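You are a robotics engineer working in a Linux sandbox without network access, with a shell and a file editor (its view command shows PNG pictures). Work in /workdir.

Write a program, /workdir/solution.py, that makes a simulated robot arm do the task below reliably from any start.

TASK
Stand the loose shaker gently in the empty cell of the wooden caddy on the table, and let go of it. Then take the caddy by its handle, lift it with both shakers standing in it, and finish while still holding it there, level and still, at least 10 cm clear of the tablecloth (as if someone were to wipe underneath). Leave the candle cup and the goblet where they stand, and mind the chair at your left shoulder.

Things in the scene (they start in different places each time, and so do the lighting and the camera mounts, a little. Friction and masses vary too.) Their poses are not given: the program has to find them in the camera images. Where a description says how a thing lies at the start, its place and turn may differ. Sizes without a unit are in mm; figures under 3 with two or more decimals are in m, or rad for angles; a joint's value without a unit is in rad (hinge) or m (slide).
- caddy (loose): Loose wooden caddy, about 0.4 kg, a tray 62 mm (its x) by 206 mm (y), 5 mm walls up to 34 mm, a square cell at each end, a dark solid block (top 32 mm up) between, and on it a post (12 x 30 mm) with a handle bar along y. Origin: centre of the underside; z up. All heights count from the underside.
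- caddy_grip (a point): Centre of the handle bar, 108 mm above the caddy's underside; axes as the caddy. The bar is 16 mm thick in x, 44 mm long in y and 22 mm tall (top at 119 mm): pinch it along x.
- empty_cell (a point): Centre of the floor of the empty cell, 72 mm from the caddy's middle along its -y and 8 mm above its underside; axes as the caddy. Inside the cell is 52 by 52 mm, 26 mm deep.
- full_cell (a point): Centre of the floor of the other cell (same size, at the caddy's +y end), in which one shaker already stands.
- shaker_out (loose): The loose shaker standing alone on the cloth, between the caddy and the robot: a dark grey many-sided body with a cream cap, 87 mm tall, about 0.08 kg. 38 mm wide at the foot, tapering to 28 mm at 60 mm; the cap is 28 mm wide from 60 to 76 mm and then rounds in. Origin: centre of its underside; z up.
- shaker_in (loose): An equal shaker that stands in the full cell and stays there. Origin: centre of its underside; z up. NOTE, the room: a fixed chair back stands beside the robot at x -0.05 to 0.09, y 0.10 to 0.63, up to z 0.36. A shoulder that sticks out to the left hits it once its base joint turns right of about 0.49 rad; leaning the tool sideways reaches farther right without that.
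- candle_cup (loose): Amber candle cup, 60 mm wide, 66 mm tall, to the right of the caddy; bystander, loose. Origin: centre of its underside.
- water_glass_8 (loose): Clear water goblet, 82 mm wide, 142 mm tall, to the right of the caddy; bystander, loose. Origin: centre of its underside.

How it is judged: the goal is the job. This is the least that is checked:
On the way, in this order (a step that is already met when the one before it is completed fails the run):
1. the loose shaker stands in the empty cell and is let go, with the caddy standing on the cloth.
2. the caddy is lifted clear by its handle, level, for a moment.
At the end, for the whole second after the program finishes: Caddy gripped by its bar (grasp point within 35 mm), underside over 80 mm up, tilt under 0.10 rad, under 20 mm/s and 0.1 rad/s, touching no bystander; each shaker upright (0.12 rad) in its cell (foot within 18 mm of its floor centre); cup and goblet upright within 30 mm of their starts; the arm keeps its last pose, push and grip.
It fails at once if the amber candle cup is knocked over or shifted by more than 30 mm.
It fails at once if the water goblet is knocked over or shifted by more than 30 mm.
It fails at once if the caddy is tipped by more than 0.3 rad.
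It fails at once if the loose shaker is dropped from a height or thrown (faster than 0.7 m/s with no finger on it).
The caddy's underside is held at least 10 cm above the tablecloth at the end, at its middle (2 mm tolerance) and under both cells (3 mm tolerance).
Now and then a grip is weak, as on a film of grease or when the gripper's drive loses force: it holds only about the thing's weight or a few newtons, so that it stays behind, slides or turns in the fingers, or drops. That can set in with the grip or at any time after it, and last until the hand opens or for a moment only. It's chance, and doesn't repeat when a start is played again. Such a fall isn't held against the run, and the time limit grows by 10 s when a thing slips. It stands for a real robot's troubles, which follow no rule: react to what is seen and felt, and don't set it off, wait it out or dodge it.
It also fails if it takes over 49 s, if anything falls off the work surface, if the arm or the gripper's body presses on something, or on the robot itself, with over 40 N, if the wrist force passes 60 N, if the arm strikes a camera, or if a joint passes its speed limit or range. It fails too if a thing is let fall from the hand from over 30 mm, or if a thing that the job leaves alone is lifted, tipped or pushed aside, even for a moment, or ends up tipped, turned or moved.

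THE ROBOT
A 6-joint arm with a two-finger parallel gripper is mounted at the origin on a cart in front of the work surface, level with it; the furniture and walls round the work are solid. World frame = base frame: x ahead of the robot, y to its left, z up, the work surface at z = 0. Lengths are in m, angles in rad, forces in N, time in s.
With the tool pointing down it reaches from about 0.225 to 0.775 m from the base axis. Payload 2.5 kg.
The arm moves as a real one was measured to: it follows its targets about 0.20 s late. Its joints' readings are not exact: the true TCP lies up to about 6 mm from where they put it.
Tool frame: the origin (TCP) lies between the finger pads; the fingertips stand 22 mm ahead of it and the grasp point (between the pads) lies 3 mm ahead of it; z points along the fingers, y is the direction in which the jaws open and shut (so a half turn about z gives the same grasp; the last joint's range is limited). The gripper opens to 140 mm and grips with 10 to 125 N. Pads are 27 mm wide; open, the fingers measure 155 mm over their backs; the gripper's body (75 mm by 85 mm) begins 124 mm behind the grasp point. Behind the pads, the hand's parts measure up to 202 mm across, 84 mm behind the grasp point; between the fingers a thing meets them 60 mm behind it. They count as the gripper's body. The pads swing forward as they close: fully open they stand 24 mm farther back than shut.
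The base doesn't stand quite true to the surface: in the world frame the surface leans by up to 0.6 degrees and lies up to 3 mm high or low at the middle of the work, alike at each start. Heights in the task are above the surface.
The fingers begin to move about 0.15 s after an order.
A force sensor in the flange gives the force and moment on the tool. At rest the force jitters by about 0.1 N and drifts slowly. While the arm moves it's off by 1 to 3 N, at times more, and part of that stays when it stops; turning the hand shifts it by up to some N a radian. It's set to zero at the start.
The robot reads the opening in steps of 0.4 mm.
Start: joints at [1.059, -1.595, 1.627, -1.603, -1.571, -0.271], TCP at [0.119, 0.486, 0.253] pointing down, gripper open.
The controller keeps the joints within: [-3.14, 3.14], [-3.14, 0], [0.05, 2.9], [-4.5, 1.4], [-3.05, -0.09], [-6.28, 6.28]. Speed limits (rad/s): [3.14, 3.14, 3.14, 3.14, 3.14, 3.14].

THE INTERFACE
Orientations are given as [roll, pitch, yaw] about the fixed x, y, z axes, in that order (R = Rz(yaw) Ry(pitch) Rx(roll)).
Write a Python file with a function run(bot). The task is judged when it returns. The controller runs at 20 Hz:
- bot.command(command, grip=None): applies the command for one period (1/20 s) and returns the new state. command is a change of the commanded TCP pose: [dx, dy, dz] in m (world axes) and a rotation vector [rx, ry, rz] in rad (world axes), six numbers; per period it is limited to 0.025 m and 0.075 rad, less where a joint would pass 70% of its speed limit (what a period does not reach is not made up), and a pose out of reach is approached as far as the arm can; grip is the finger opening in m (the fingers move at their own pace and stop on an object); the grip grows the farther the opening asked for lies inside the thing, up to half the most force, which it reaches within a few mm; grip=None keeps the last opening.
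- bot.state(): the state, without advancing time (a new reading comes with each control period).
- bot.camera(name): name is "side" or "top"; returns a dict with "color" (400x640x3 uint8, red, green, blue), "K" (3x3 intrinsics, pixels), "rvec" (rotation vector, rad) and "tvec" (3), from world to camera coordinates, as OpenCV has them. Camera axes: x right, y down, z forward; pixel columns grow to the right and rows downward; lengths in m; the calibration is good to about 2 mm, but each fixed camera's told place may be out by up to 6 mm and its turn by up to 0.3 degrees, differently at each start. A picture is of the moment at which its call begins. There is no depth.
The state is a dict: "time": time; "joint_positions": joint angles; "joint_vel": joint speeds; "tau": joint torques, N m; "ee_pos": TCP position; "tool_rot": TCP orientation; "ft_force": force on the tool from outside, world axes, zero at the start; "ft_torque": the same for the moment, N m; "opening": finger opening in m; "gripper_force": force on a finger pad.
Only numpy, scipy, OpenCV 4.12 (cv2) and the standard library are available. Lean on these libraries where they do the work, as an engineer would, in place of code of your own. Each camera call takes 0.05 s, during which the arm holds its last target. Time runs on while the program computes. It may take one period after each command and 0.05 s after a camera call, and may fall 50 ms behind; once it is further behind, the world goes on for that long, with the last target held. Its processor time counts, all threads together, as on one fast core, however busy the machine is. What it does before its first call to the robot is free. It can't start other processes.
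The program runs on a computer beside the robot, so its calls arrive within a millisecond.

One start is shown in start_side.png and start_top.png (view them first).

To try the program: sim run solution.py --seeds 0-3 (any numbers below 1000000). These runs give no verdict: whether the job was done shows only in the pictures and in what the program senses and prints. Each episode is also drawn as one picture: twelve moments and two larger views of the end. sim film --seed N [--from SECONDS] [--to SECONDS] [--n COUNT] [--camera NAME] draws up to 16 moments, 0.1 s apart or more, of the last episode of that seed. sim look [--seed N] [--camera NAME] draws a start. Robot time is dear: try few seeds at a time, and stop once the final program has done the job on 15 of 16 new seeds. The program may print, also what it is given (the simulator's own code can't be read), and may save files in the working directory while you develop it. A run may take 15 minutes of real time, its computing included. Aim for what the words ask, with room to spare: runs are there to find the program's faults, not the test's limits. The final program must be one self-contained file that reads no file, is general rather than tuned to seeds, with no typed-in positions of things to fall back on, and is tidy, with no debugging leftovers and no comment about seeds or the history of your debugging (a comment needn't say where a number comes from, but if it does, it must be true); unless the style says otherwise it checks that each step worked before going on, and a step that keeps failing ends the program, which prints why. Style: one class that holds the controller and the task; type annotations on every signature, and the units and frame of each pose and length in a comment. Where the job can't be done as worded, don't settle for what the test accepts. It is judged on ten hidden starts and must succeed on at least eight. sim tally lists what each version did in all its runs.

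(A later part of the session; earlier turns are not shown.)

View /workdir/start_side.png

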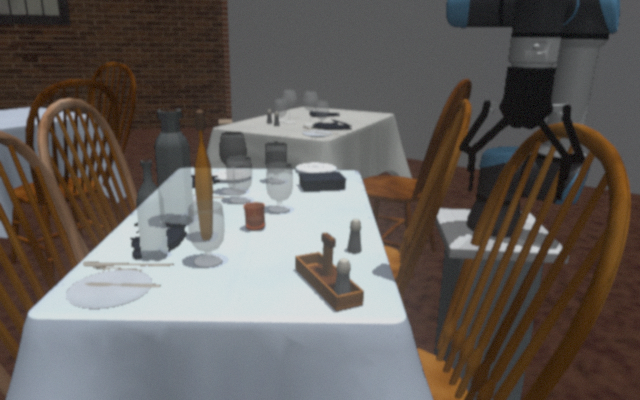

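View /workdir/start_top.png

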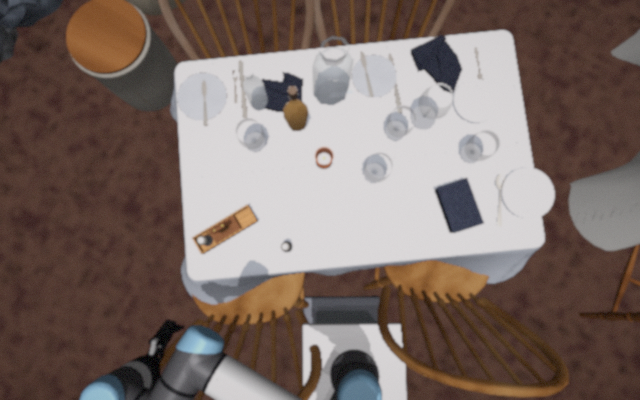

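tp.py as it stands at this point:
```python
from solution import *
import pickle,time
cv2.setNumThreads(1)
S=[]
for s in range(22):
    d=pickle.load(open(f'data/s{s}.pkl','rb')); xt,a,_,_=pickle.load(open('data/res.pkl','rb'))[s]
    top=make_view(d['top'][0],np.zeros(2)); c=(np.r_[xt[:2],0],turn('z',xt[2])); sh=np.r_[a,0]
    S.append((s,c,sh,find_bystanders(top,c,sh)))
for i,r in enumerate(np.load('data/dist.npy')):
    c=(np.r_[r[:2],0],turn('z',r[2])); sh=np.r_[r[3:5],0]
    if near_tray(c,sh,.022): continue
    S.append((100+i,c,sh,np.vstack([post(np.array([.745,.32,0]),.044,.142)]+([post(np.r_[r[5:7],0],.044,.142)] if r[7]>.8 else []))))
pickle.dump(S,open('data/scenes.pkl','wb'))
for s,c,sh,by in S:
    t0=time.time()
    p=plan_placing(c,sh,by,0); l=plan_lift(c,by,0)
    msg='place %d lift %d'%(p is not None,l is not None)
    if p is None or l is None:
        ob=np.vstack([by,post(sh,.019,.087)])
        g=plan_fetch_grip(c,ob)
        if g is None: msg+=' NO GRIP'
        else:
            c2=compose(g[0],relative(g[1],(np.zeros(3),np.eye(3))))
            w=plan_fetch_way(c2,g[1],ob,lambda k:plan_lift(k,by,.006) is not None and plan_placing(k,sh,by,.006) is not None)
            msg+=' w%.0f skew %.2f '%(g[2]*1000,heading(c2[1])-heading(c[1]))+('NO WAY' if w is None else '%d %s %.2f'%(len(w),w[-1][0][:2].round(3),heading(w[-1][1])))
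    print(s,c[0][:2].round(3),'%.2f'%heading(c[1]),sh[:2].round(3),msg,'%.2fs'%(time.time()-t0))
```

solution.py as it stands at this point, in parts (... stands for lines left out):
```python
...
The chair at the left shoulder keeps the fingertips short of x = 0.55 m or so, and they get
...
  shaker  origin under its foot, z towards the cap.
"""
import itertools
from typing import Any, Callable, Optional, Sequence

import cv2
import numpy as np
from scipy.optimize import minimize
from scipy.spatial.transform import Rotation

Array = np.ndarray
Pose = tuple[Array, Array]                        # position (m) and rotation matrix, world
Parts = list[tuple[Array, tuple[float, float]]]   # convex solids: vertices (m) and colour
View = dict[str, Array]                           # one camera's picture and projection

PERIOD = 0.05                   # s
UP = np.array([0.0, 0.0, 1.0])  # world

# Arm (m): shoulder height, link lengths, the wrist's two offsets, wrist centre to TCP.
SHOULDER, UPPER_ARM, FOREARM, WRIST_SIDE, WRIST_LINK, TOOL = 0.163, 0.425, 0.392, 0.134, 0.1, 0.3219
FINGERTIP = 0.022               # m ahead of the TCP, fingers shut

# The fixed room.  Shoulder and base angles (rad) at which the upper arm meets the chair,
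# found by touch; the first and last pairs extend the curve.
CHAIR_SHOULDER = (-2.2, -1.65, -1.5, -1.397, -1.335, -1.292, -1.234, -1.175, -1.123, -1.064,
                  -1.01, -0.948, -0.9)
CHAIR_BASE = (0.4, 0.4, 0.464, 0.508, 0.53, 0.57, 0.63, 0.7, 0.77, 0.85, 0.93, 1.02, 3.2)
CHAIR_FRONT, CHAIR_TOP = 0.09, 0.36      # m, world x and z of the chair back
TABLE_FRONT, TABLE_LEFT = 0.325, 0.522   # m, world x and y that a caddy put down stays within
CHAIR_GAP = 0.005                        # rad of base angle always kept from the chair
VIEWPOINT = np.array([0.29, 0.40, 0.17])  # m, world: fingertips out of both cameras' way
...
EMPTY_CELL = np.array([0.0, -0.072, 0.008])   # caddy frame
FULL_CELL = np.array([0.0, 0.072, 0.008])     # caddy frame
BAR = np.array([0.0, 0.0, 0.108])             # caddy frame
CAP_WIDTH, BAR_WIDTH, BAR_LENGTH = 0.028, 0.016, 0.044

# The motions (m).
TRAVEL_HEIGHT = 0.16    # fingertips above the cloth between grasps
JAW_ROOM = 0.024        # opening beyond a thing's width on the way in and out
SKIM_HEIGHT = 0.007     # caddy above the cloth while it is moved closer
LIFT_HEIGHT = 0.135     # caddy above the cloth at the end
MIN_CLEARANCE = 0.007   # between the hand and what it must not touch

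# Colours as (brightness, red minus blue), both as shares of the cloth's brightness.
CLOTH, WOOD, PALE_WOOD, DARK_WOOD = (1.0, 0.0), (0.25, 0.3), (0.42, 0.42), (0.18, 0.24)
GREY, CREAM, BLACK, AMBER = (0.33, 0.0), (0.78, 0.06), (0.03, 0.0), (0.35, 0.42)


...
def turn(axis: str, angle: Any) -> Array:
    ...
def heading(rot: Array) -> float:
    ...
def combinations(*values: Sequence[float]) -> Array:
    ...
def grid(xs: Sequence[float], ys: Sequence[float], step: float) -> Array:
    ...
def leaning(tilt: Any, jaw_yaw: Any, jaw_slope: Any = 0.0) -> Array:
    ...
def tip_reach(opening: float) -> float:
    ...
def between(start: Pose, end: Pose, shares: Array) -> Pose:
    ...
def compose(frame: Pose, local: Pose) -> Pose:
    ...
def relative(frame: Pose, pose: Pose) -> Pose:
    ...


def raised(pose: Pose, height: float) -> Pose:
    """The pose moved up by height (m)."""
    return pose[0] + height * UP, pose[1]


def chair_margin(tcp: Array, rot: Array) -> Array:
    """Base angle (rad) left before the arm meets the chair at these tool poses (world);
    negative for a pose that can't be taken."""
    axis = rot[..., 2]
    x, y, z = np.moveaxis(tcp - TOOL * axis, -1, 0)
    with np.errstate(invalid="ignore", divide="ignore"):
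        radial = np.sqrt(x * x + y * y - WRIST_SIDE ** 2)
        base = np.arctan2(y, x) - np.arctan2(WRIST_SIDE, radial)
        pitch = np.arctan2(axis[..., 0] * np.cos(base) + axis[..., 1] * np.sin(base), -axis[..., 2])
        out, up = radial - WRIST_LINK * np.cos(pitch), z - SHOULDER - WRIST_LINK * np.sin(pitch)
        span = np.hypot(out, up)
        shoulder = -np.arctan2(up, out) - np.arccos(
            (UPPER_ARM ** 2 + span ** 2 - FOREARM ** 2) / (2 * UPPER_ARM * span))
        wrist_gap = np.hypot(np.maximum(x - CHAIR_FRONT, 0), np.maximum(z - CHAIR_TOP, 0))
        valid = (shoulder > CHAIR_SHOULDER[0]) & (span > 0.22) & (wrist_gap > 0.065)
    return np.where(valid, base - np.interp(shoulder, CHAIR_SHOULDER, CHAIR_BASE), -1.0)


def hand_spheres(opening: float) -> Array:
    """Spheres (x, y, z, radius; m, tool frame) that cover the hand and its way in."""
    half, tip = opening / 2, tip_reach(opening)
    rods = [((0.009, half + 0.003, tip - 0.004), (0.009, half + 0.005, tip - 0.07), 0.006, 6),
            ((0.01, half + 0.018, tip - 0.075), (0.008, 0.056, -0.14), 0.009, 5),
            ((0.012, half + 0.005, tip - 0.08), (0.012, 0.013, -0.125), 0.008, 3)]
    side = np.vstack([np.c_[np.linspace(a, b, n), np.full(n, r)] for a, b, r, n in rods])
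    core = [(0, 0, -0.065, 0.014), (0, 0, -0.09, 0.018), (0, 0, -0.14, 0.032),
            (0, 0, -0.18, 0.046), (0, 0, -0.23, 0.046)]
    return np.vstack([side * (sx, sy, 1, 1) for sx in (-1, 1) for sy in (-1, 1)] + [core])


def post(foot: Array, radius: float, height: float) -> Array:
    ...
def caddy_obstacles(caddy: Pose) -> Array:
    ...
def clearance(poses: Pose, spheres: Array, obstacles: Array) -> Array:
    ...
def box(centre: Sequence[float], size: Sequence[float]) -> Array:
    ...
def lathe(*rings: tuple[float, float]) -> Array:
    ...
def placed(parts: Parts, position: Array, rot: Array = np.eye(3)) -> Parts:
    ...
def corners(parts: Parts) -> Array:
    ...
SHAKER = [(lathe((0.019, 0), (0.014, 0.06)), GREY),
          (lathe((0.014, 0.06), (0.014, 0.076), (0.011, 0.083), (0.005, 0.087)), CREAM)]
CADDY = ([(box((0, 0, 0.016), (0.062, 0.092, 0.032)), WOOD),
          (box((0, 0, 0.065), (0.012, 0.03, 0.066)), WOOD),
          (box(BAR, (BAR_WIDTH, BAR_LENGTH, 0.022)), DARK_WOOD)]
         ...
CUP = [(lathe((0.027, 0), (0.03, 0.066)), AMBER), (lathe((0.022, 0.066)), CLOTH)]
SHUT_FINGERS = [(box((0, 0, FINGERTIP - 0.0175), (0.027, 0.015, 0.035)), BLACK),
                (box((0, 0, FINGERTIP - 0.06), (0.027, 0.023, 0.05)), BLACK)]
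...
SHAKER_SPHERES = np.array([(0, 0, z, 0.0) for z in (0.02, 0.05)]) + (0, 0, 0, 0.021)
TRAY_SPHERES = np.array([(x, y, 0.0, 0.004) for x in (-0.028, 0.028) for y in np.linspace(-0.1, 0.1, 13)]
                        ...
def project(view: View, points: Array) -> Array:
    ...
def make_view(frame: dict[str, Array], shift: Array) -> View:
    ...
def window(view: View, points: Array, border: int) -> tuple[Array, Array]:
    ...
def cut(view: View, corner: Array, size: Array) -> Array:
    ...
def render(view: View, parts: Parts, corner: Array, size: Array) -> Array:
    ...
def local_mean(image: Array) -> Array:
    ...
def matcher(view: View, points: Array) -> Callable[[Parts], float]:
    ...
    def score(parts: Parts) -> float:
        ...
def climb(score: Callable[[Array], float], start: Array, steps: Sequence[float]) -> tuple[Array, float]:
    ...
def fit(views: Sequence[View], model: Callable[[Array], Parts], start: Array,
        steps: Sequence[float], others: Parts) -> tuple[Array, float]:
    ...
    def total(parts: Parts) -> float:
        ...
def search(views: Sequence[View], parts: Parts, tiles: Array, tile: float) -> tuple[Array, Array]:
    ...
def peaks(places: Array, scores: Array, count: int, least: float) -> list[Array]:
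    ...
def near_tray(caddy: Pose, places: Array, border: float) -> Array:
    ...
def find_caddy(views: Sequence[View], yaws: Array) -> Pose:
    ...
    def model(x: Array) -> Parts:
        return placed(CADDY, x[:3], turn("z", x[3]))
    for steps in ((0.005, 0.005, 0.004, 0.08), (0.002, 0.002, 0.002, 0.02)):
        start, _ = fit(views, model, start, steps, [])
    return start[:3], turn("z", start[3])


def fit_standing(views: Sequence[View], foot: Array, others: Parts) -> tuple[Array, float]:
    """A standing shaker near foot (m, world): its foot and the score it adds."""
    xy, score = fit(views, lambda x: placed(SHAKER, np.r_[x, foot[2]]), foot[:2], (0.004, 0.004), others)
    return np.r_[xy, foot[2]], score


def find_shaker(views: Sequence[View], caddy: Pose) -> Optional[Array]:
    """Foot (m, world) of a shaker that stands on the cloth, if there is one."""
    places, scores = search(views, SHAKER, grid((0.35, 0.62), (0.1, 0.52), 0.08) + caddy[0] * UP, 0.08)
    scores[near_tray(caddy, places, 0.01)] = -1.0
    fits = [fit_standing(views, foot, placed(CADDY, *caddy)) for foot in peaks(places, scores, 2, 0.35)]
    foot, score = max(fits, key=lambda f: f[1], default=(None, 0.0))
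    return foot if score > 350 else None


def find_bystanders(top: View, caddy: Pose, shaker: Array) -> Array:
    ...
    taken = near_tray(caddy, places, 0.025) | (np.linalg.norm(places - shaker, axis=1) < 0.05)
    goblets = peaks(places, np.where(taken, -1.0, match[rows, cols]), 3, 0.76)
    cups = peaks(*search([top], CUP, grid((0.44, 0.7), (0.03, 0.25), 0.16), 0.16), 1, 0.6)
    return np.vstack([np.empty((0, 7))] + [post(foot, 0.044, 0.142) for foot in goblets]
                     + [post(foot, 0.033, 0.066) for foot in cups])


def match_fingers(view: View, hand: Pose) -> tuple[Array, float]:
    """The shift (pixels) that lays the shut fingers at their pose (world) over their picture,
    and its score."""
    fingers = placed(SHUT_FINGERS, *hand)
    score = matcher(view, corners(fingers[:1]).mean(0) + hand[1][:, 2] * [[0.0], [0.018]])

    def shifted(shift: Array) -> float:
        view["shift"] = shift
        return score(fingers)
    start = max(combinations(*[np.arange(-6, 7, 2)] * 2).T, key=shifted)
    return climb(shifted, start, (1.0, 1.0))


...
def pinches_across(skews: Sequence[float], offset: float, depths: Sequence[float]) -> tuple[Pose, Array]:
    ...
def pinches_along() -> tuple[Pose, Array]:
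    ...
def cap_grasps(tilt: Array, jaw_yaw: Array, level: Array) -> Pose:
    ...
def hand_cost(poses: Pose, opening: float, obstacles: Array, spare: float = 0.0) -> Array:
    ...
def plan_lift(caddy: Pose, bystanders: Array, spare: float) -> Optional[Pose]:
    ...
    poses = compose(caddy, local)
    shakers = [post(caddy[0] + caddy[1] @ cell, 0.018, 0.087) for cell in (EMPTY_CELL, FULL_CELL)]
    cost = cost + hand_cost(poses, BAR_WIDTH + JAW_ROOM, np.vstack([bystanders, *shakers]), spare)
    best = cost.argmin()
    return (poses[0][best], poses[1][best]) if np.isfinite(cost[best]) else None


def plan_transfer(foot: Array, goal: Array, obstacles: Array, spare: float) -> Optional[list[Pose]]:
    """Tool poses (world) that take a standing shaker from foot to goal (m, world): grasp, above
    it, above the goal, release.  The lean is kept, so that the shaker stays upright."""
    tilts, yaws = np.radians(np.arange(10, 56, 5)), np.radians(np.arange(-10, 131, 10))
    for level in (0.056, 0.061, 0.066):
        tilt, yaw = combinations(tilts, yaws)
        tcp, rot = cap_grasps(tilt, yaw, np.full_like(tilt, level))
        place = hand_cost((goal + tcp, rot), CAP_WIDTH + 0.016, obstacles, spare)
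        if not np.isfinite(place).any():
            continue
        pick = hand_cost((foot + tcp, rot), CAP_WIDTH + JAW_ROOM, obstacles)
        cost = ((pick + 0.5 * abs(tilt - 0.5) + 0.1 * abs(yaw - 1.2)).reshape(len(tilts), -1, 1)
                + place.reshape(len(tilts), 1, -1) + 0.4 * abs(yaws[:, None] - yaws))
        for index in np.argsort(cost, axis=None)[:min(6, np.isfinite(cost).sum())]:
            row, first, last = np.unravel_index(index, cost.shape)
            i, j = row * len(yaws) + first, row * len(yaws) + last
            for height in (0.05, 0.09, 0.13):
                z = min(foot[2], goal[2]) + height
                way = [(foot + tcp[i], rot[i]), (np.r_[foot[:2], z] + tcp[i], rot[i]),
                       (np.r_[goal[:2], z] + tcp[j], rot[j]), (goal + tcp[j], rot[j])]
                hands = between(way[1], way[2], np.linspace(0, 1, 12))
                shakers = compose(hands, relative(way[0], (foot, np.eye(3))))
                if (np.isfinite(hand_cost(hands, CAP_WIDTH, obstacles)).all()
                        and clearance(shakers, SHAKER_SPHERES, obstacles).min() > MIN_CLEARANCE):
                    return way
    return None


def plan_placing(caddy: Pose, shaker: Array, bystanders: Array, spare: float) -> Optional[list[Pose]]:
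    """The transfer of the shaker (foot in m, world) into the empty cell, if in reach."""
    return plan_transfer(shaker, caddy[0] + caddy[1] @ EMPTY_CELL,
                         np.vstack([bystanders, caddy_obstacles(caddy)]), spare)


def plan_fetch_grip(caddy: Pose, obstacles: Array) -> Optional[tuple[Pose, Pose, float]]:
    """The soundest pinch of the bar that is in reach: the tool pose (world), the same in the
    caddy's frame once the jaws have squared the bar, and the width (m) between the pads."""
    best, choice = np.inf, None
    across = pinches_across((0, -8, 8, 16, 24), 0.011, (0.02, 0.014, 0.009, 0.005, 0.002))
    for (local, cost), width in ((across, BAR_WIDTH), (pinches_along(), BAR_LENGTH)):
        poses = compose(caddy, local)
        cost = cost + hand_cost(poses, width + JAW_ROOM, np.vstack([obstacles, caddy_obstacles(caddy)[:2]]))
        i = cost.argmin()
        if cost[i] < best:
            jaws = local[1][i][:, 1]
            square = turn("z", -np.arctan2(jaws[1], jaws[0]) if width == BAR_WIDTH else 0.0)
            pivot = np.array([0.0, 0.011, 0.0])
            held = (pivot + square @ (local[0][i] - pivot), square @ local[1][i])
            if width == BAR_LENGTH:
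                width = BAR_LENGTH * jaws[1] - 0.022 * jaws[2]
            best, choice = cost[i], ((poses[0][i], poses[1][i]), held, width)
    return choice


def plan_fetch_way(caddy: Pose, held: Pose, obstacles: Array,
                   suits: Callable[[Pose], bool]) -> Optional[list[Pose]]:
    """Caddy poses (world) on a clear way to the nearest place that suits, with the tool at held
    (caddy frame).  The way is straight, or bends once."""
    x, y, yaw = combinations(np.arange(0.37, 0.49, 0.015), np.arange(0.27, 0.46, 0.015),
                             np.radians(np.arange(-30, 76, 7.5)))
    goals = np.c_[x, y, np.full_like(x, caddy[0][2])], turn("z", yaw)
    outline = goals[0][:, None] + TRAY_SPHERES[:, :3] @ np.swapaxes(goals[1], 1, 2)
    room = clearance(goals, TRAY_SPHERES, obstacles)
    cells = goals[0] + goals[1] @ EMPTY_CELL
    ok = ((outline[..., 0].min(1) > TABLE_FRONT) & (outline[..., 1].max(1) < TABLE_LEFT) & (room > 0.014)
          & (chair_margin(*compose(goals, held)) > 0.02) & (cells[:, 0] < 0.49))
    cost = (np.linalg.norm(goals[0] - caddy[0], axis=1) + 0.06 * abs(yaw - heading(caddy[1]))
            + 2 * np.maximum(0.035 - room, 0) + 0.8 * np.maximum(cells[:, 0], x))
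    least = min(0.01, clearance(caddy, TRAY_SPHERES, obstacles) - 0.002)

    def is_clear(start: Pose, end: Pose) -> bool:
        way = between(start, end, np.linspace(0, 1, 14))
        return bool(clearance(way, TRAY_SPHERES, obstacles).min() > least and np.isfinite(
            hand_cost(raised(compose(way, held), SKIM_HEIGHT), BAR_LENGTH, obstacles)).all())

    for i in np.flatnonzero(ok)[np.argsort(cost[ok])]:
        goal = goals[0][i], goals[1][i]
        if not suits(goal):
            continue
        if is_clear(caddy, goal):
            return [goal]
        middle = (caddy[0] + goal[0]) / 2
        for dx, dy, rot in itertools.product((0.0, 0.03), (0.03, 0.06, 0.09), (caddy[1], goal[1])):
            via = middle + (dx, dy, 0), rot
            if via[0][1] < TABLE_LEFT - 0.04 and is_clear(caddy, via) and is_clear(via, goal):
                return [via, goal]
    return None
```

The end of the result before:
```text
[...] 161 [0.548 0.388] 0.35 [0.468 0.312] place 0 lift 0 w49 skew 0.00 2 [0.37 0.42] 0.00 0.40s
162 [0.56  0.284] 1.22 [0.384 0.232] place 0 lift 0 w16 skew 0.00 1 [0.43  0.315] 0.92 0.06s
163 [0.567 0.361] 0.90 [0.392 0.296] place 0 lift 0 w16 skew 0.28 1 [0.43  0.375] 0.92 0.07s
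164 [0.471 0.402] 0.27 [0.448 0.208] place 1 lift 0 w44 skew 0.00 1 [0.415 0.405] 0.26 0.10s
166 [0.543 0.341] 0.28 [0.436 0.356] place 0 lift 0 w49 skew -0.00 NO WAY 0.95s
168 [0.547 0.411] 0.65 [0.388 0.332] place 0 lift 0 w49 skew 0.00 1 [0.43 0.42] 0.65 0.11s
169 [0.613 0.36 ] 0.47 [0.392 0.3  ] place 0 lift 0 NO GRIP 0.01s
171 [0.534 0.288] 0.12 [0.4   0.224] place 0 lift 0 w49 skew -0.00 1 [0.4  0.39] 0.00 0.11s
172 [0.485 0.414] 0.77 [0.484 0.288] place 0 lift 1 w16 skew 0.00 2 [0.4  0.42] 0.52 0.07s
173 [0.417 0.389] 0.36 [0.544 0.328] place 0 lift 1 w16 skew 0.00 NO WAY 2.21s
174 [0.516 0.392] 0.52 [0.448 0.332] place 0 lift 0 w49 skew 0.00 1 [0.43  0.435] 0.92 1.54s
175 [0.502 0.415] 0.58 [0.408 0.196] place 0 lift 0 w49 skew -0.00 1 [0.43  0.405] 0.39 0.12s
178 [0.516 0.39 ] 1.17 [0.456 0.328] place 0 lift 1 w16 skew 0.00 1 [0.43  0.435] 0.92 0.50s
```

```bash
cd /workdir; python3 - <<'E'
t=open('solution.py').read()
def rep(a,b):
    global t
    assert a in t,a
    t=t.replace(a,b)
i=t.index('def chair_margin'); j=t.index('def hand_spheres')
t=t[:i]+'''def chair_margin(tcp: Array, rot: Array, wrist_room: float = 0.06) -> Array:
    """Base angle (rad) left before the upper arm meets the chair at these tool poses (world).
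    Negative also out of reach, or with a wrist joint within wrist_room (m) of the chair back."""
    axis = rot[..., 2]
    x, y, z = np.moveaxis(tcp - TOOL * axis, -1, 0)
    with np.errstate(invalid="ignore", divide="ignore"):
        radial = np.sqrt(x * x + y * y - WRIST_SIDE ** 2)
        base = np.arctan2(y, x) - np.arctan2(WRIST_SIDE, radial)
        pitch = np.arctan2(axis[..., 0] * np.cos(base) + axis[..., 1] * np.sin(base), -axis[..., 2])
        back, down = WRIST_LINK * np.cos(pitch), WRIST_LINK * np.sin(pitch)
        span = np.hypot(radial - back, z - down - SHOULDER)
        shoulder = -np.arctan2(z - down - SHOULDER, radial - back) - np.arccos(
            (UPPER_ARM ** 2 + span ** 2 - FOREARM ** 2) / (2 * UPPER_ARM * span))
        wrist_gap = np.maximum(x - back * np.cos(base) - CHAIR_FRONT, z - down - CHAIR_TOP)
        valid = (shoulder > CHAIR_SHOULDER[0]) & (span > 0.22) & (wrist_gap > wrist_room)
    return np.where(valid, base - np.interp(shoulder, CHAIR_SHOULDER, CHAIR_BASE), -1.0)


'''+t[j:]
i=t.index('def plan_fetch_grip')
t=t[:i]+'''def plan_fetch_grip(caddy: Pose, obstacles: Array) -> Optional[tuple[Pose, Pose, float]]:
    """The soundest pinch of the bar that is in reach: the tool pose (world), the same in the
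    caddy's frame once the jaws have squared the bar, and the width (m) between the pads."""
    best, choice = np.inf, None
    obstacles = np.vstack([obstacles, caddy_obstacles(caddy)[:2]])
    pivot = np.array([0.0, 0.011, 0.0])   # m, caddy frame: its balance point with one shaker
    across = pinches_across((0, -8, 8, 16, 24), pivot[1], (0.02, 0.014, 0.009, 0.005, 0.002))
    for (local, cost), width in ((across, BAR_WIDTH), (pinches_along(), BAR_LENGTH)):
        poses = compose(caddy, local)
        cost = cost + hand_cost(poses, width + JAW_ROOM, obstacles)
        i = cost.argmin()
        if cost[i] < best:
            held, jaws = (local[0][i], local[1][i]), local[1][i][:, 1]
            if width == BAR_WIDTH:
                square = turn("z", -np.arctan2(jaws[1], jaws[0]))
                held = pivot + square @ (held[0] - pivot), square @ held[1]
            else:
                width = BAR_LENGTH * jaws[1] - 0.022 * jaws[2]
            best, choice = cost[i], ((poses[0][i], poses[1][i]), held, width)
    return choice


def workplaces(height: float, spare: float) -> Pose:
    """Caddy poses (world) on the table, at z = height (m), at which the arm reaches the handle
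    and the empty cell with spare (m) room."""
    x, y, yaw = combinations(np.arange(0.37, 0.47, 0.015), np.arange(0.27, 0.46, 0.015),
                             np.radians(np.arange(-30, 76, 7.5)))
    places, rots = np.c_[x, y, np.full_like(x, height)], turn("z", yaw)
    outline = places[:, None] + TRAY_SPHERES[:, :3] @ np.swapaxes(rots, 1, 2)
    ok = (outline[..., 0].min(1) > TABLE_FRONT) & (outline[..., 1].max(1) < TABLE_LEFT)
    tilt, jaw_yaw = combinations(np.radians(np.arange(20, 46, 5)), np.radians(np.arange(-40, 131, 10)))
    tcp, rot = cap_grasps(tilt, jaw_yaw, np.full_like(tilt, CAP_LEVELS[0]))
    free = clearance((EMPTY_CELL + tcp, rot), hand_spheres(CAP_WIDTH + RELEASE_ROOM),
                     caddy_obstacles(ORIGIN)) > MIN_CLEARANCE + spare
    for local in (pinches_across((0,), 0.0, (0.022,))[0], (EMPTY_CELL + tcp[free], rot[free])):
        margin = chair_margin(*compose((places[ok, None], rots[ok, None]), local))
        ok[ok] = margin.max(1) > CHAIR_GAP + 4 * spare
    return places[ok], rots[ok]


def plan_fetch(caddy: Pose, shaker: Optional[Array], bystanders: Array) -> Optional[Fetch]:
    """How to move the caddy to a near place where the rest of the job is in reach.  shaker is
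    the foot (m, world) of the loose one, None once it is in its cell."""
    obstacles = bystanders if shaker is None else np.vstack([bystanders, post(shaker, 0.019, 0.087)])
    grip = plan_fetch_grip(caddy, obstacles)
    if grip is None:
        return None
    grasp, held, width = grip
    start = compose(grasp, relative(held, ORIGIN))
    least = min(0.01, clearance(caddy, TRAY_SPHERES, obstacles) - 0.002)

    def is_clear(first: Pose, last: Pose) -> bool:
        way = between(first, last, np.linspace(0, 1, 14))
        return bool(clearance(way, TRAY_SPHERES, obstacles).min() > least
                    and np.isfinite(hand_cost(compose(way, held), width, obstacles)).all())

    def clear_way(goal: Pose) -> Optional[list[Pose]]:
        if is_clear(start, goal):
            return [goal]
        for dx, dy, rot in itertools.product((0.0, 0.03), (0.03, 0.06), (start[1], goal[1])):
            via = (start[0] + goal[0]) / 2 + (dx, dy, 0), rot
            if via[0][1] < TABLE_LEFT - 0.04 and is_clear(start, via) and is_clear(via, goal):
                return [via, goal]
        return None

    if not is_clear(start, start):
        return None
    for spare in (0.006, 0.003):
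        places, rots = workplaces(caddy[0][2], spare)
        room = clearance((places, rots), TRAY_SPHERES, obstacles)
        cost = (np.linalg.norm(places - start[0], axis=1) + 2 * np.maximum(0.035 - room, 0)
                + 0.06 * Rotation.from_matrix(rots @ start[1].T).magnitude()
                + 0.8 * (places + rots @ EMPTY_CELL)[:, 0])
        ok = np.flatnonzero((room > 0.014) & (chair_margin(*compose((places, rots), held)) > 0.02))
        for i in ok[np.argsort(cost[ok])][:60]:
            goal = places[i], rots[i]
            way = clear_way(goal)
            if way and plan_lift(goal, bystanders, spare) and (
                    shaker is None or plan_placing(goal, shaker, bystanders, spare)):
                return grasp, width, [compose(pose, held) for pose in way]
    return None


def plan_parking(caddy: Pose, shaker: Array, bystanders: Array) -> Optional[list[Pose]]:
    """A transfer of the shaker (foot in m, world) out of the caddy's way, if there is one."""
    obstacles = np.vstack([bystanders, caddy_obstacles(caddy)])
    spots = grid((TABLE_FRONT + 0.05, 0.46), (0.19, 0.27), 0.035) + shaker * UP
    room = clearance((spots, np.eye(3)), SHAKER_SPHERES, obstacles)
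    for spot in spots[np.argsort(-room)][:4]:
        way = plan_transfer(shaker, spot, obstacles, 0.003)
        if way and plan_fetch(caddy, spot, bystanders):
            return way
    return None


# ---------------------------------------------------------------------------- the robot

class CaddyJob:
    """The arm's controller and the task."""

    def __init__(self, bot: Any) -> None:
        self.bot = bot
        self.state: dict[str, Any] = bot.state()
        self.target: Pose = self.measured()            # the commanded TCP pose, world
        self.jaws: float = self.state["opening"]       # the commanded opening, m
        self.forces: list[Array] = [np.zeros(3)]       # wrist force of each period, N, world
        self.held = (0.0, 0.0)                         # opening (m) and pad force (N) of the grip
        self.shifts = [np.zeros(2), np.zeros(2)]       # pixels, side and top camera
        self.cloth = 0.0                               # z of the cloth, m, world

    # ---- control

    def measured(self) -> Pose:
        """The TCP pose (world) by the joint readings."""
        return np.array(self.state["ee_pos"]), Rotation.from_euler("xyz", self.state["tool_rot"]).as_matrix()

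    def force(self, periods: int = 1) -> Array:
        """Mean wrist force (N, world) of the last periods."""
        return np.mean(self.forces[-periods:], axis=0)

    def step(self, pose: Pose) -> None:
        """Command a TCP pose (world) for one period."""
        spin = Rotation.from_matrix(pose[1] @ self.target[1].T).as_rotvec()
        self.state = self.bot.command(np.r_[pose[0] - self.target[0], spin], grip=self.jaws)
        self.target = pose
        self.forces.append(np.array(self.state["ft_force"]))

    def wait(self, duration: float) -> None:
        """Hold still for duration (s)."""
        for _ in range(round(duration / PERIOD)):
            self.step(self.target)

    def settle(self) -> None:
        """Wait for the arm to catch up with its target."""
        for _ in range(16):
            if np.linalg.norm(self.measured()[0] - self.target[0]) < 0.0003:
                return
            self.step(self.target)
        if np.linalg.norm(self.measured()[0] - self.target[0]) > 0.004:
            raise RuntimeError("the arm does not reach its target")

    def halt(self) -> None:
        """Take the target back to where the arm is."""
        for position, rot in zip(*between(self.target, self.measured(), np.array([0.5, 1.0]))):
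            self.step((position, rot))

    def move(self, *legs: tuple[Pose, float], stop: Optional[Callable[[], bool]] = None) -> bool:
        """Move through legs of (TCP pose in the world, speed in m/s) with rounded corners,
        giving way to the chair.  Halts and returns False as soon as stop() is true."""
        start = last = self.target
        samples = [np.r_[start[0], np.zeros(3)][None]]
        for pose, speed in legs:
            angle = Rotation.from_matrix(pose[1] @ last[1].T).magnitude()
            duration = max(np.linalg.norm(pose[0] - last[0]) / speed, angle / min(1.1, 9 * speed), PERIOD)
            places, rots = between(last, pose, np.linspace(0, 1, int(np.ceil(duration / PERIOD)) + 1)[1:])
            samples.append(np.c_[places, Rotation.from_matrix(rots @ start[1].T).as_rotvec()])
            last = pose
        path = convolve1d(np.pad(np.vstack(samples), ((1, 2), (0, 0)), mode="edge"),
                          np.array([1, 2, 3, 2, 1]) / 9, axis=0, mode="nearest")
        places, rots = path[:, :3], Rotation.from_rotvec(path[:, 3:]).as_matrix() @ start[1]
        for _ in range(100):
            tight = chair_margin(places, rots, 0.0) < 0.6 * CHAIR_GAP
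            if not tight.any():
                break
            places[tight, 0] -= 0.001
        else:
            raise RuntimeError("the arm has no way past the chair")
        for pose in zip(places, rots):
            self.step(pose)
            if stop is not None and stop():
                self.halt()
                return False
        return True

    def bump(self) -> Callable[[], bool]:
        """A test for an unplanned contact from now on."""
        free = self.force(3)
        return lambda: bool(np.linalg.norm(self.force() - free) > 14.0)

    def lower_to_touch(self, depth: float, load: float) -> bool:
        """Sink slowly by up to depth (m) until the wrist is pushed up by load (N)."""
        self.wait(0.15)
        free = self.force(3)[2]
        return not self.move((raised(self.target, -depth), 0.007), stop=lambda: self.force()[2] - free > load)

    def way_out(self, grasp: Pose) -> tuple[Pose, Pose]:
        """Tool poses (world) backed off from a grasp along the fingers, and above that."""
        back = grasp[0] - 0.045 * grasp[1][:, 2], grasp[1]
        tips = back[0][2] + FINGERTIP * grasp[1][2, 2]
        return back, raised(back, max(self.cloth + TRAVEL_HEIGHT - tips, 0.0))

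    def pinch(self, grasp: Pose, width: float) -> bool:
        """Go to a tool pose (world) and shut the jaws softly on something width (m) wide.
        Returns whether they hold it firmly."""
        back, above = self.way_out(grasp)
        self.jaws = width + JAW_ROOM
        if not self.move((above, 0.35), (back, 0.2), (grasp, 0.08), stop=self.bump()):
            return False
        self.settle()
        free = self.force(3)
        for self.jaws in np.r_[np.arange(width + 0.012, width - 0.006, -0.0012), [width - 0.012] * 5]:
            push = self.force() - free
            excess = max(np.linalg.norm(push) - 6.0, 0.0)
            give = self.target[0] + push / max(np.linalg.norm(push), 1.0) * min(2e-5 * excess, 0.0005)
            self.step((give, grasp[1]) if chair_margin(give, grasp[1], 0.0) > 0.6 * CHAIR_GAP else self.target)
        self.held = self.state["opening"], self.state["gripper_force"]
        self.unloaded = free[2]
        return abs(self.held[0] - width) < 0.004 and self.held[1] > 20.0

    def slipping(self) -> bool:
        """Whether the jaws have moved or lost force since they gripped."""
        return (abs(self.state["opening"] - self.held[0]) > 0.002
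                or self.state["gripper_force"] < 0.4 * self.held[1])

    def let_go(self, opening: float) -> None:
        """Open the jaws to opening (m), back out and go to the viewpoint."""
        start = self.state["opening"]
        for self.jaws in (start - 0.002, start, start + 0.002, start + 0.005, opening):
            self.step(self.target)
        self.wait(0.2)
        back, above = self.way_out(self.target)
        self.move((back, 0.1), (above, 0.25), ((VIEWPOINT, leaning(0.5, 1.3)), 0.35))

    # ---- looking

    def views(self) -> list[View]:
        """Fresh side and top views."""
        return [make_view(self.bot.camera(name), shift) for name, shift in zip(("side", "top"), self.shifts)]

    def calibrate(self, views: list[View]) -> None:
        """Show the shut fingers to both cameras where the views have bare cloth behind them,
        and shift each camera's projection onto them."""
        rot = leaning(0.65, 1.1)
        tips = grid((0.38, 0.51), (0.28, 0.5), 0.01) + TRAVEL_HEIGHT * UP
        bare = np.ones(len(tips))
        for view in views:
            darkest = cv2.erode(view["image"][..., 0], np.ones((21, 21), np.uint8))
            cols, rows = project(view, tips - 0.008 * rot[:, 2]).round().astype(int).T
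            bare = np.minimum(bare, darkest[rows, cols])
        scores = np.minimum(bare, 0.75) - np.linalg.norm(tips[:, :2] - (0.44, 0.36), axis=1)
        self.jaws = 0.0
        for tip in peaks(tips, scores, 3, -1.0):
            self.move(((tip - FINGERTIP * rot[:, 2], rot), 0.4))
            self.settle()
            matches = [match_fingers(view, self.measured()) for view in self.views()]
            if all(score > 150 and abs(shift).max() < 8 for shift, score in matches):
                self.shifts = [shift for shift, _ in matches]
                for view, shift in zip(views, self.shifts):
                    view["shift"] = shift
                return
        raise RuntimeError("the cameras do not find the fingers")

    def survey(self, views: list[View], yaws: Array) -> tuple[Pose, Optional[Array]]:
        """The caddy's pose and the loose shaker's foot (m), world; None for a shaker that stands
        in the empty cell.  yaws (rad) are the caddy's possible headings."""
        caddy = find_caddy(views, yaws)
        self.cloth = caddy[0][2]
        shaker = find_shaker(views, caddy)
        if shaker is not None:
            return caddy, shaker
        cell = caddy[0] + caddy[1] @ EMPTY_CELL
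        foot, score = fit_standing(views, cell, placed(CADDY, *caddy))
        if score > 150 and np.linalg.norm(foot - cell) < 0.012:
            return caddy, None
        raise RuntimeError("the loose shaker stands neither on the cloth nor in its cell")

    # ---- the steps; each returns whether it worked

    def transfer(self, way: list[Pose]) -> bool:
        """Take the shaker along a way of tool poses (world), stand it down and let go."""
        grasp, lifted, over, release = way
        done = (self.pinch(grasp, CAP_WIDTH)
                and self.move((lifted, 0.09), (over, 0.14), stop=self.slipping))
        if done:
            self.settle()
            bump = self.bump()
            done = self.move((raised(release, 0.004), 0.06), stop=bump)
            self.settle()
            done = done and self.lower_to_touch(0.01, 1.5)
        self.let_go(CAP_WIDTH + RELEASE_ROOM)
        return done

    def fetch(self, grasp: Pose, width: float, way: list[Pose]) -> bool:
        """Pinch the bar (tool pose in the world, width in m), skim the caddy along a way of tool
        poses, stand it down and let go."""
        done = self.pinch(grasp, width) and self.move((raised(self.target, SKIM_HEIGHT), 0.03), stop=self.slipping)
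        if done:
            self.wait(0.25)
            done = not self.dropped() and self.move(*[(raised(pose, SKIM_HEIGHT), 0.07) for pose in way],
                                                    stop=self.dropped)
        if done:
            self.settle()
            done = self.lower_to_touch(SKIM_HEIGHT + 0.006, 2.5)
        self.let_go(width + JAW_ROOM)
        return done

    def dropped(self) -> bool:
        """Whether the caddy no longer hangs in the jaws."""
        return self.slipping() or self.unloaded - self.force(3)[2] < 1.8

    def lift(self, caddy: Pose, grasp: Pose) -> bool:
        """Pinch the bar of the caddy (poses in the world) and lift it.  If it does not hang high
        and level afterwards, stand it down again and let go."""
        if self.pinch(grasp, BAR_WIDTH):
            gripped = self.target
            if self.move((raised(gripped, 0.01), 0.04), (raised(gripped, LIFT_HEIGHT), 0.11), stop=self.slipping):
                self.settle()
                self.wait(0.2)
                if self.hangs_level(raised(caddy, LIFT_HEIGHT)):
                    return True
        self.let_go(BAR_WIDTH + JAW_ROOM)
        return False

    def hangs_level(self, expected: Pose) -> bool:
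        """Whether the caddy is seen and felt at the expected pose (world)."""
        self.views()
        return not self.dropped()

    def run(self) -> None:
        """Look, take the next step that the scene calls for, and look again."""
        views = self.views()
        self.calibrate(views)
        caddy, shaker = self.survey(views, np.radians(np.arange(0, 360, 15)))
        if shaker is None:
            raise RuntimeError("there is no loose shaker on the cloth")
        bystanders = find_bystanders(views[1], caddy, shaker)
        failures = 0
        while failures < 4:
            grasp = plan_lift(caddy, bystanders, 0.0)
            if shaker is None and grasp:
                if self.lift(caddy, grasp):
                    print("Done: the caddy is held up with both shakers in it.")
                    return
                step, done = "lifting the caddy", False
            else:
                step, done = self.prepare(caddy, shaker, bystanders, grasp is not None)
            if not done:
                failures += 1
                print(f"{step} failed; looking again.")
            self.settle()
            caddy, shaker = self.survey(self.views(), np.radians(np.arange(-45, 106, 15)))
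        raise RuntimeError(f"{step} keeps failing")

    def prepare(self, caddy: Pose, shaker: Optional[Array], bystanders: Array, liftable: bool) -> tuple[str, bool]:
        """Take one step towards a loaded caddy within reach (poses in the world).  Returns the
        step's name and whether it worked."""
        way = None if shaker is None else plan_placing(caddy, shaker, bystanders, 0.0)
        if not (way and liftable):
            if shaker is not None and not can_pick(shaker):
                raise RuntimeError("the chair keeps the arm from reaching the loose shaker")
            fetch = plan_fetch(caddy, shaker, bystanders)
            if fetch:
                return "moving the caddy closer", self.fetch(*fetch)
        if plan_fetch_grip(caddy, bystanders) is None:
            raise RuntimeError("the chair keeps the arm from reaching the caddy's handle")
        if way:
            return "placing the shaker", self.transfer(way)
        way = None if shaker is None else plan_parking(caddy, shaker, bystanders)
        if way:
            return "setting the shaker aside", self.transfer(way)
        raise RuntimeError("there is no clear way to bring the caddy within reach")


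def run(bot: Any) -> None:
    """Entry point."""
    cv2.setNumThreads(1)
    try:
        CaddyJob(bot).run()
    except RuntimeError as reason:
        print(f"Stopped: {reason}.")
'''
rep("from scipy.optimize","from scipy.ndimage import convolve1d\nfrom scipy.optimize")
rep("View = dict[str, Array]                           # one camera's picture and projection\n","View = dict[str, Array]                           # one camera's picture and projection\nFetch = tuple[Pose, float, list[Pose]]            # grasp, its width (m), tool poses on the way\n")
rep("UP = np.array([0.0, 0.0, 1.0])  # world\n","UP = np.array([0.0, 0.0, 1.0])  # world\nORIGIN = np.zeros(3), np.eye(3)  # a frame's own pose\n")
rep("JAW_ROOM = 0.024        # opening beyond a thing's width on the way in and out\n","JAW_ROOM = 0.024        # opening beyond a thing's width on the way in\nRELEASE_ROOM = 0.016    # the same on the way out from the shaker\nCAP_LEVELS = (0.056, 0.061, 0.066)   # fingertips up the shaker's axis, the deepest grasp first\n")
rep("in (0.056, 0.061, 0.066):","in CAP_LEVELS:")
rep("CAP_WIDTH + 0.016","CAP_WIDTH + RELEASE_ROOM")
rep('''def plan_transfer(''','''def can_pick(foot: Array) -> bool:
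    """Whether any grasp of a shaker that stands at foot (m, world) is in reach."""
    tcp, rot = cap_grasps(*combinations(CAP_TILTS, CAP_YAWS, CAP_LEVELS))
    return bool(chair_margin(foot + tcp, rot).max() > CHAIR_GAP)


def plan_transfer(''')
rep("tilts, yaws = np.radians(np.arange(10, 56, 5)), np.radians(np.arange(-10, 131, 10))","tilts, yaws = CAP_TILTS, CAP_YAWS")
rep("MIN_CLEARANCE = 0.007 ","CAP_TILTS, CAP_YAWS = np.radians(np.arange(10, 56, 5)), np.radians(np.arange(-10, 131, 10))   # rad, see leaning()\nMIN_CLEARANCE = 0.007 ")
open('solution.py','w').write(t)
E
cat > tp.py <<'E'
from solution import *
import pickle,time,collections
cv2.setNumThreads(1)
C=collections.Counter()
class J(CaddyJob):
    def __init__(s): pass
    def fetch(s,g,w,way): return 'w%.0f n%d'%(w*1000,len(way))
    def transfer(s,w): return 'tilt %.0f h %.2f'%(np.degrees(np.arccos(-w[0][1][2,2])),w[1][0][2]-w[0][0][2])
for s,c,sh,by in pickle.load(open('data/scenes.pkl','rb')):
    t0=time.time()
    try: r=J().prepare(c,sh,by,plan_lift(c,by,0) is not None)
    except RuntimeError as e: r=(str(e),'')
    C[r[0]]+=1; dt=time.time()-t0
    if dt>.4 or not r[0].startswith('moving') or s<22: print(s,c[0][:2].round(3),'%.2f'%heading(c[1]),sh[:2].round(3),r,'%.2fs'%dt)
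print(C)
E
python3 tp.py
cat > hooks.py <<'E'

# ---- development hooks
import pickle as _pk, os as _os, time as _tm
_Job=CaddyJob
class CaddyJob(_Job):
    def __init__(s,bot):
        s.log=[];s.pics=[];s.tag='';s.name=None
        cam=bot.camera
        class B:
            state=staticmethod(bot.state);command=staticmethod(bot.command)
            @staticmethod
            def camera(n):
                f=cam(n); s.pics.append((s.state['time'],n,f,[x.copy() for x in s.shifts],s.state)); return f
        super().__init__(B)
    def say(s,*a):
        print('%.2f'%s.state['time'],*a,flush=True)
    def save(s):
        if s.name is None: s.name='runs/r%d.pkl'%int(abs(s.pics[1][2]['tvec'][0])*1e8); print('file',s.name)
        _pk.dump((s.log,s.pics),open(s.name,'wb'))
    def step(s,p):
        super().step(p); st=s.state
        s.log.append((s.tag,st['time'],p[0].tolist(),list(st['ee_pos']),s.jaws,st['opening'],st['gripper_force'],list(st['ft_force']),list(st['ft_torque'])))
np.set_printoptions(precision=4,suppress=True,linewidth=200)
def _wrap(n,fmt):
    f=getattr(_Job,n)
    def g(s,*a,**k):
        old=s.tag;s.tag=n
        r=f(s,*a,**k); s.tag=old
        s.say(n,fmt(s,a,r))
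        if n in('survey','let_go','pinch'): s.save()
        return r
    setattr(CaddyJob,n,g)
_wrap('calibrate',lambda s,a,r:(s.shifts,s.target[0]))
_wrap('survey',lambda s,a,r:(r[0][0],round(heading(r[0][1]),3),r[1]))
_wrap('pinch',lambda s,a,r:(r,'w %.1f'%(a[1]*1e3),'got %.1f %.0fN'%(s.held[0]*1e3,s.held[1]),'z',a[0][1][:,2].round(2),'F',s.force().round(1),'gave',((s.target[0]-a[0][0])*1e3).round(1)))
_wrap('lower_to_touch',lambda s,a,r:(r,s.target[0]))
_wrap('let_go',lambda s,a,r:'')
_wrap('hangs_level',lambda s,a,r:(r,round(s.unloaded-s.force(3)[2],2)))
for _n in('fit_standing','match_fingers'):
    def _mk(f,n):
        def g(*a):
            r=f(*a);print('   ',n,r[0],round(r[1]));return r
        return g
    globals()[_n]=_mk(globals()[_n],_n)
_run0=_Job.run
def _run(s):
    try: _run0(s)
    finally: s.say('end'); s.save()
CaddyJob.run=_run
E
mkdir -p runs; cat > dev.sh <<'E'
cat solution.py hooks.py > dev.py; sim run dev.py --seeds $1 | tee last.txt
python3 - <<'P'
import re,os
for b in re.split(r'(?m)^(?=seed \d+: )',open('last.txt').read()):
    m=re.match(r'seed (\d+).*?file (\S+)',b,re.S)
    if m: os.rename(m[2],f'runs/s{m[1]}.pkl')
P
E

```

```text
0 [0.53  0.409] 0.13 [0.454 0.35 ] ('placing the shaker', 'tilt 40 h 0.05') 0.31s
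1 [0.513 0.394] 0.78 [0.454 0.243] ('moving the caddy closer', 'w16 n1') 0.11s
2 [0.598 0.29 ] 0.21 [0.489 0.194] ("the chair keeps the arm from reaching the caddy's handle", '') 0.02s
3 [0.506 0.375] 0.91 [0.405 0.294] ('moving the caddy closer', 'w16 n1') 0.12s
4 [0.504 0.418] -0.09 [0.413 0.278] ('moving the caddy closer', 'w44 n1') 0.10s
5 [0.631 0.284] 0.48 [0.471 0.256] ("the chair keeps the arm from reaching the caddy's handle", '') 0.02s
6 [0.457 0.334] 0.47 [0.419 0.138] ('moving the caddy closer', 'w16 n1') 0.11s
7 [0.485 0.416] 0.06 [0.42  0.267] ('moving the caddy closer', 'w44 n1') 0.09s
8 [0.446 0.385] 1.00 [0.412 0.256] ('placing the shaker', 'tilt 25 h 0.05') 0.03s
9 [0.448 0.442] 1.23 [0.486 0.317] ('placing the shaker', 'tilt 30 h 0.05') 0.04s
10 [0.48  0.255] -0.11 [0.357 0.269] ('moving the caddy closer', 'w49 n1') 0.14s
11 [0.469 0.404] -0.16 [0.508 0.212] ('moving the caddy closer', 'w44 n1') 1.70s
12 [0.565 0.389] 0.21 [0.54  0.237] ('the chair keeps the arm from reaching the loose shaker', '') 0.01s
13 [0.574 0.381] 0.53 [0.545 0.209] ('the chair keeps the arm from reaching the loose shaker', '') 0.01s
14 [0.493 0.424] 1.04 [0.501 0.248] ('moving the caddy closer', 'w16 n1') 0.39s
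15 [0.528 0.376] 0.51 [0.467 0.29 ] ('moving the caddy closer', 'w49 n2') 0.14s
16 [0.52  0.367] 0.16 [0.42  0.318] ('moving the caddy closer', 'w49 n1') 0.12s
17 [0.471 0.366] 0.57 [0.483 0.202] ('moving the caddy closer', 'w16 n1') 0.31s
18 [0.534 0.378] 0.33 [0.429 0.251] ('moving the caddy closer', 'w49 n1') 0.20s
19 [0.538 0.423] 0.50 [0.433 0.332] ('moving the caddy closer', 'w49 n1') 0.43s
20 [0.52  0.287] 0.56 [0.436 0.253] ('moving the caddy closer', 'w16 n1') 0.13s
21 [0.544 0.349] -0.09 [0.412 0.223] ('moving the caddy closer', 'w44 n1') 0.12s
103 [0.46  0.283] 0.95 [0.388 0.188] ('placing the shaker', 'tilt 40 h 0.05') 0.03s
105 [0.441 0.423] 1.05 [0.46  0.224] ('placing the shaker', 'tilt 30 h 0.05') 0.04s
111 [0.573 0.24 ] 0.66 [0.496 0.184] ("the chair keeps the arm from reaching the caddy's handle", '') 0.05s
113 [0.599 0.296] 0.33 [0.384 0.332] ("the chair keeps the arm from reaching the caddy's handle", '') 0.04s
114 [0.578 0.298] 0.46 [0.424 0.116] ("the chair keeps the arm from reaching the caddy's handle", '') 0.06s
117 [0.442 0.431] 0.97 [0.496 0.496] ('placing the shaker', 'tilt 25 h 0.05') 0.05s
120 [0.467 0.428] 0.91 [0.452 0.32 ] ('placing the shaker', 'tilt 35 h 0.05') 0.03s
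122 [0.429 0.407] 0.80 [0.512 0.264] ('placing the shaker', 'tilt 35 h 0.05') 0.04s
123 [0.423 0.348] 0.22 [0.52  0.344] ('placing the shaker', 'tilt 35 h 0.05') 0.03s
126 [0.428 0.417] 1.01 [0.404 0.224] ('placing the shaker', 'tilt 20 h 0.05') 0.03s
127 [0.499 0.408] 1.43 [0.468 0.168] ('moving the caddy closer', 'w16 n1') 0.70s
128 [0.617 0.286] 0.29 [0.38 0.24] ("the chair keeps the arm from reaching the caddy's handle", '') 0.02s
129 [0.459 0.263] 1.21 [0.488 0.148] ('the chair keeps the arm from reaching the loose shaker', '') 0.01s
131 [0.51  0.419] -0.04 [0.372 0.392] ('placing the shaker', 'tilt 35 h 0.05') 0.18s
133 [0.6   0.316] 0.53 [0.464 0.208] ("the chair keeps the arm from reaching the caddy's handle", '') 0.02s
134 [0.439 0.403] 1.08 [0.412 0.272] ('placing the shaker', 'tilt 25 h 0.05') 0.03s
135 [0.463 0.364] 1.24 [0.54  0.208] ('the chair keeps the arm from reaching the loose shaker', '') 0.01s
145 [0.527 0.423] 0.59 [0.44  0.404] ('setting the shaker aside', 'tilt 30 h 0.05') 0.78s
148 [0.461 0.405] 0.85 [0.388 0.272] ('placing the shaker', 'tilt 35 h 0.05') 0.05s
150 [0.43  0.414] 0.83 [0.36  0.244] ('placing the shaker', 'tilt 20 h 0.05') 0.03s
155 [0.457 0.291] 0.25 [0.416 0.108] ('moving the caddy closer', 'w16 n1') 1.60s
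156 [0.398 0.335] 0.06 [0.5   0.272] ('placing the shaker', 'tilt 30 h 0.05') 0.03s
159 [0.447 0.345] 0.76 [0.376 0.204] ('placing the shaker', 'tilt 30 h 0.05') 0.03s
160 [0.478 0.421] 0.50 [0.484 0.152] ('moving the caddy closer', 'w44 n1') 2.21s
161 [0.548 0.388] 0.35 [0.468 0.312] ('moving the caddy closer', 'w49 n1') 0.52s
165 [0.462 0.421] 1.04 [0.416 0.348] ('placing the shaker', 'tilt 30 h 0.09') 0.04s
167 [0.429 0.35 ] 0.46 [0.472 0.188] ('placing the shaker', 'tilt 45 h 0.05') 0.03s
169 [0.613 0.36 ] 0.47 [0.392 0.3  ] ("the chair keeps the arm from reaching the caddy's handle", '') 0.02s
170 [0.446 0.414] 0.95 [0.392 0.276] ('placing the shaker', 'tilt 25 h 0.05') 0.03s
173 [0.417 0.389] 0.36 [0.544 0.328] ('the chair keeps the arm from reaching the loose shaker', '') 0.02s
174 [0.516 0.392] 0.52 [0.448 0.332] ('moving the caddy closer', 'w49 n1') 0.53s
176 [0.446 0.417] 1.05 [0.5   0.244] ('placing the shaker', 'tilt 35 h 0.05') 0.03s
177 [0.43  0.414] 0.98 [0.432 0.292] ('placing the shaker', 'tilt 20 h 0.05') 0.03s
179 [0.439 0.405] 1.10 [0.408 0.312] ('placing the shaker', 'tilt 25 h 0.05') 0.03s
Counter({'moving the caddy closer': 66, 'placing the shaker': 22, "the chair keeps the arm from reaching the caddy's handle": 8, 'the chair keeps the arm from reaching the loose shaker': 5, 'setting the shaker aside': 1})
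```

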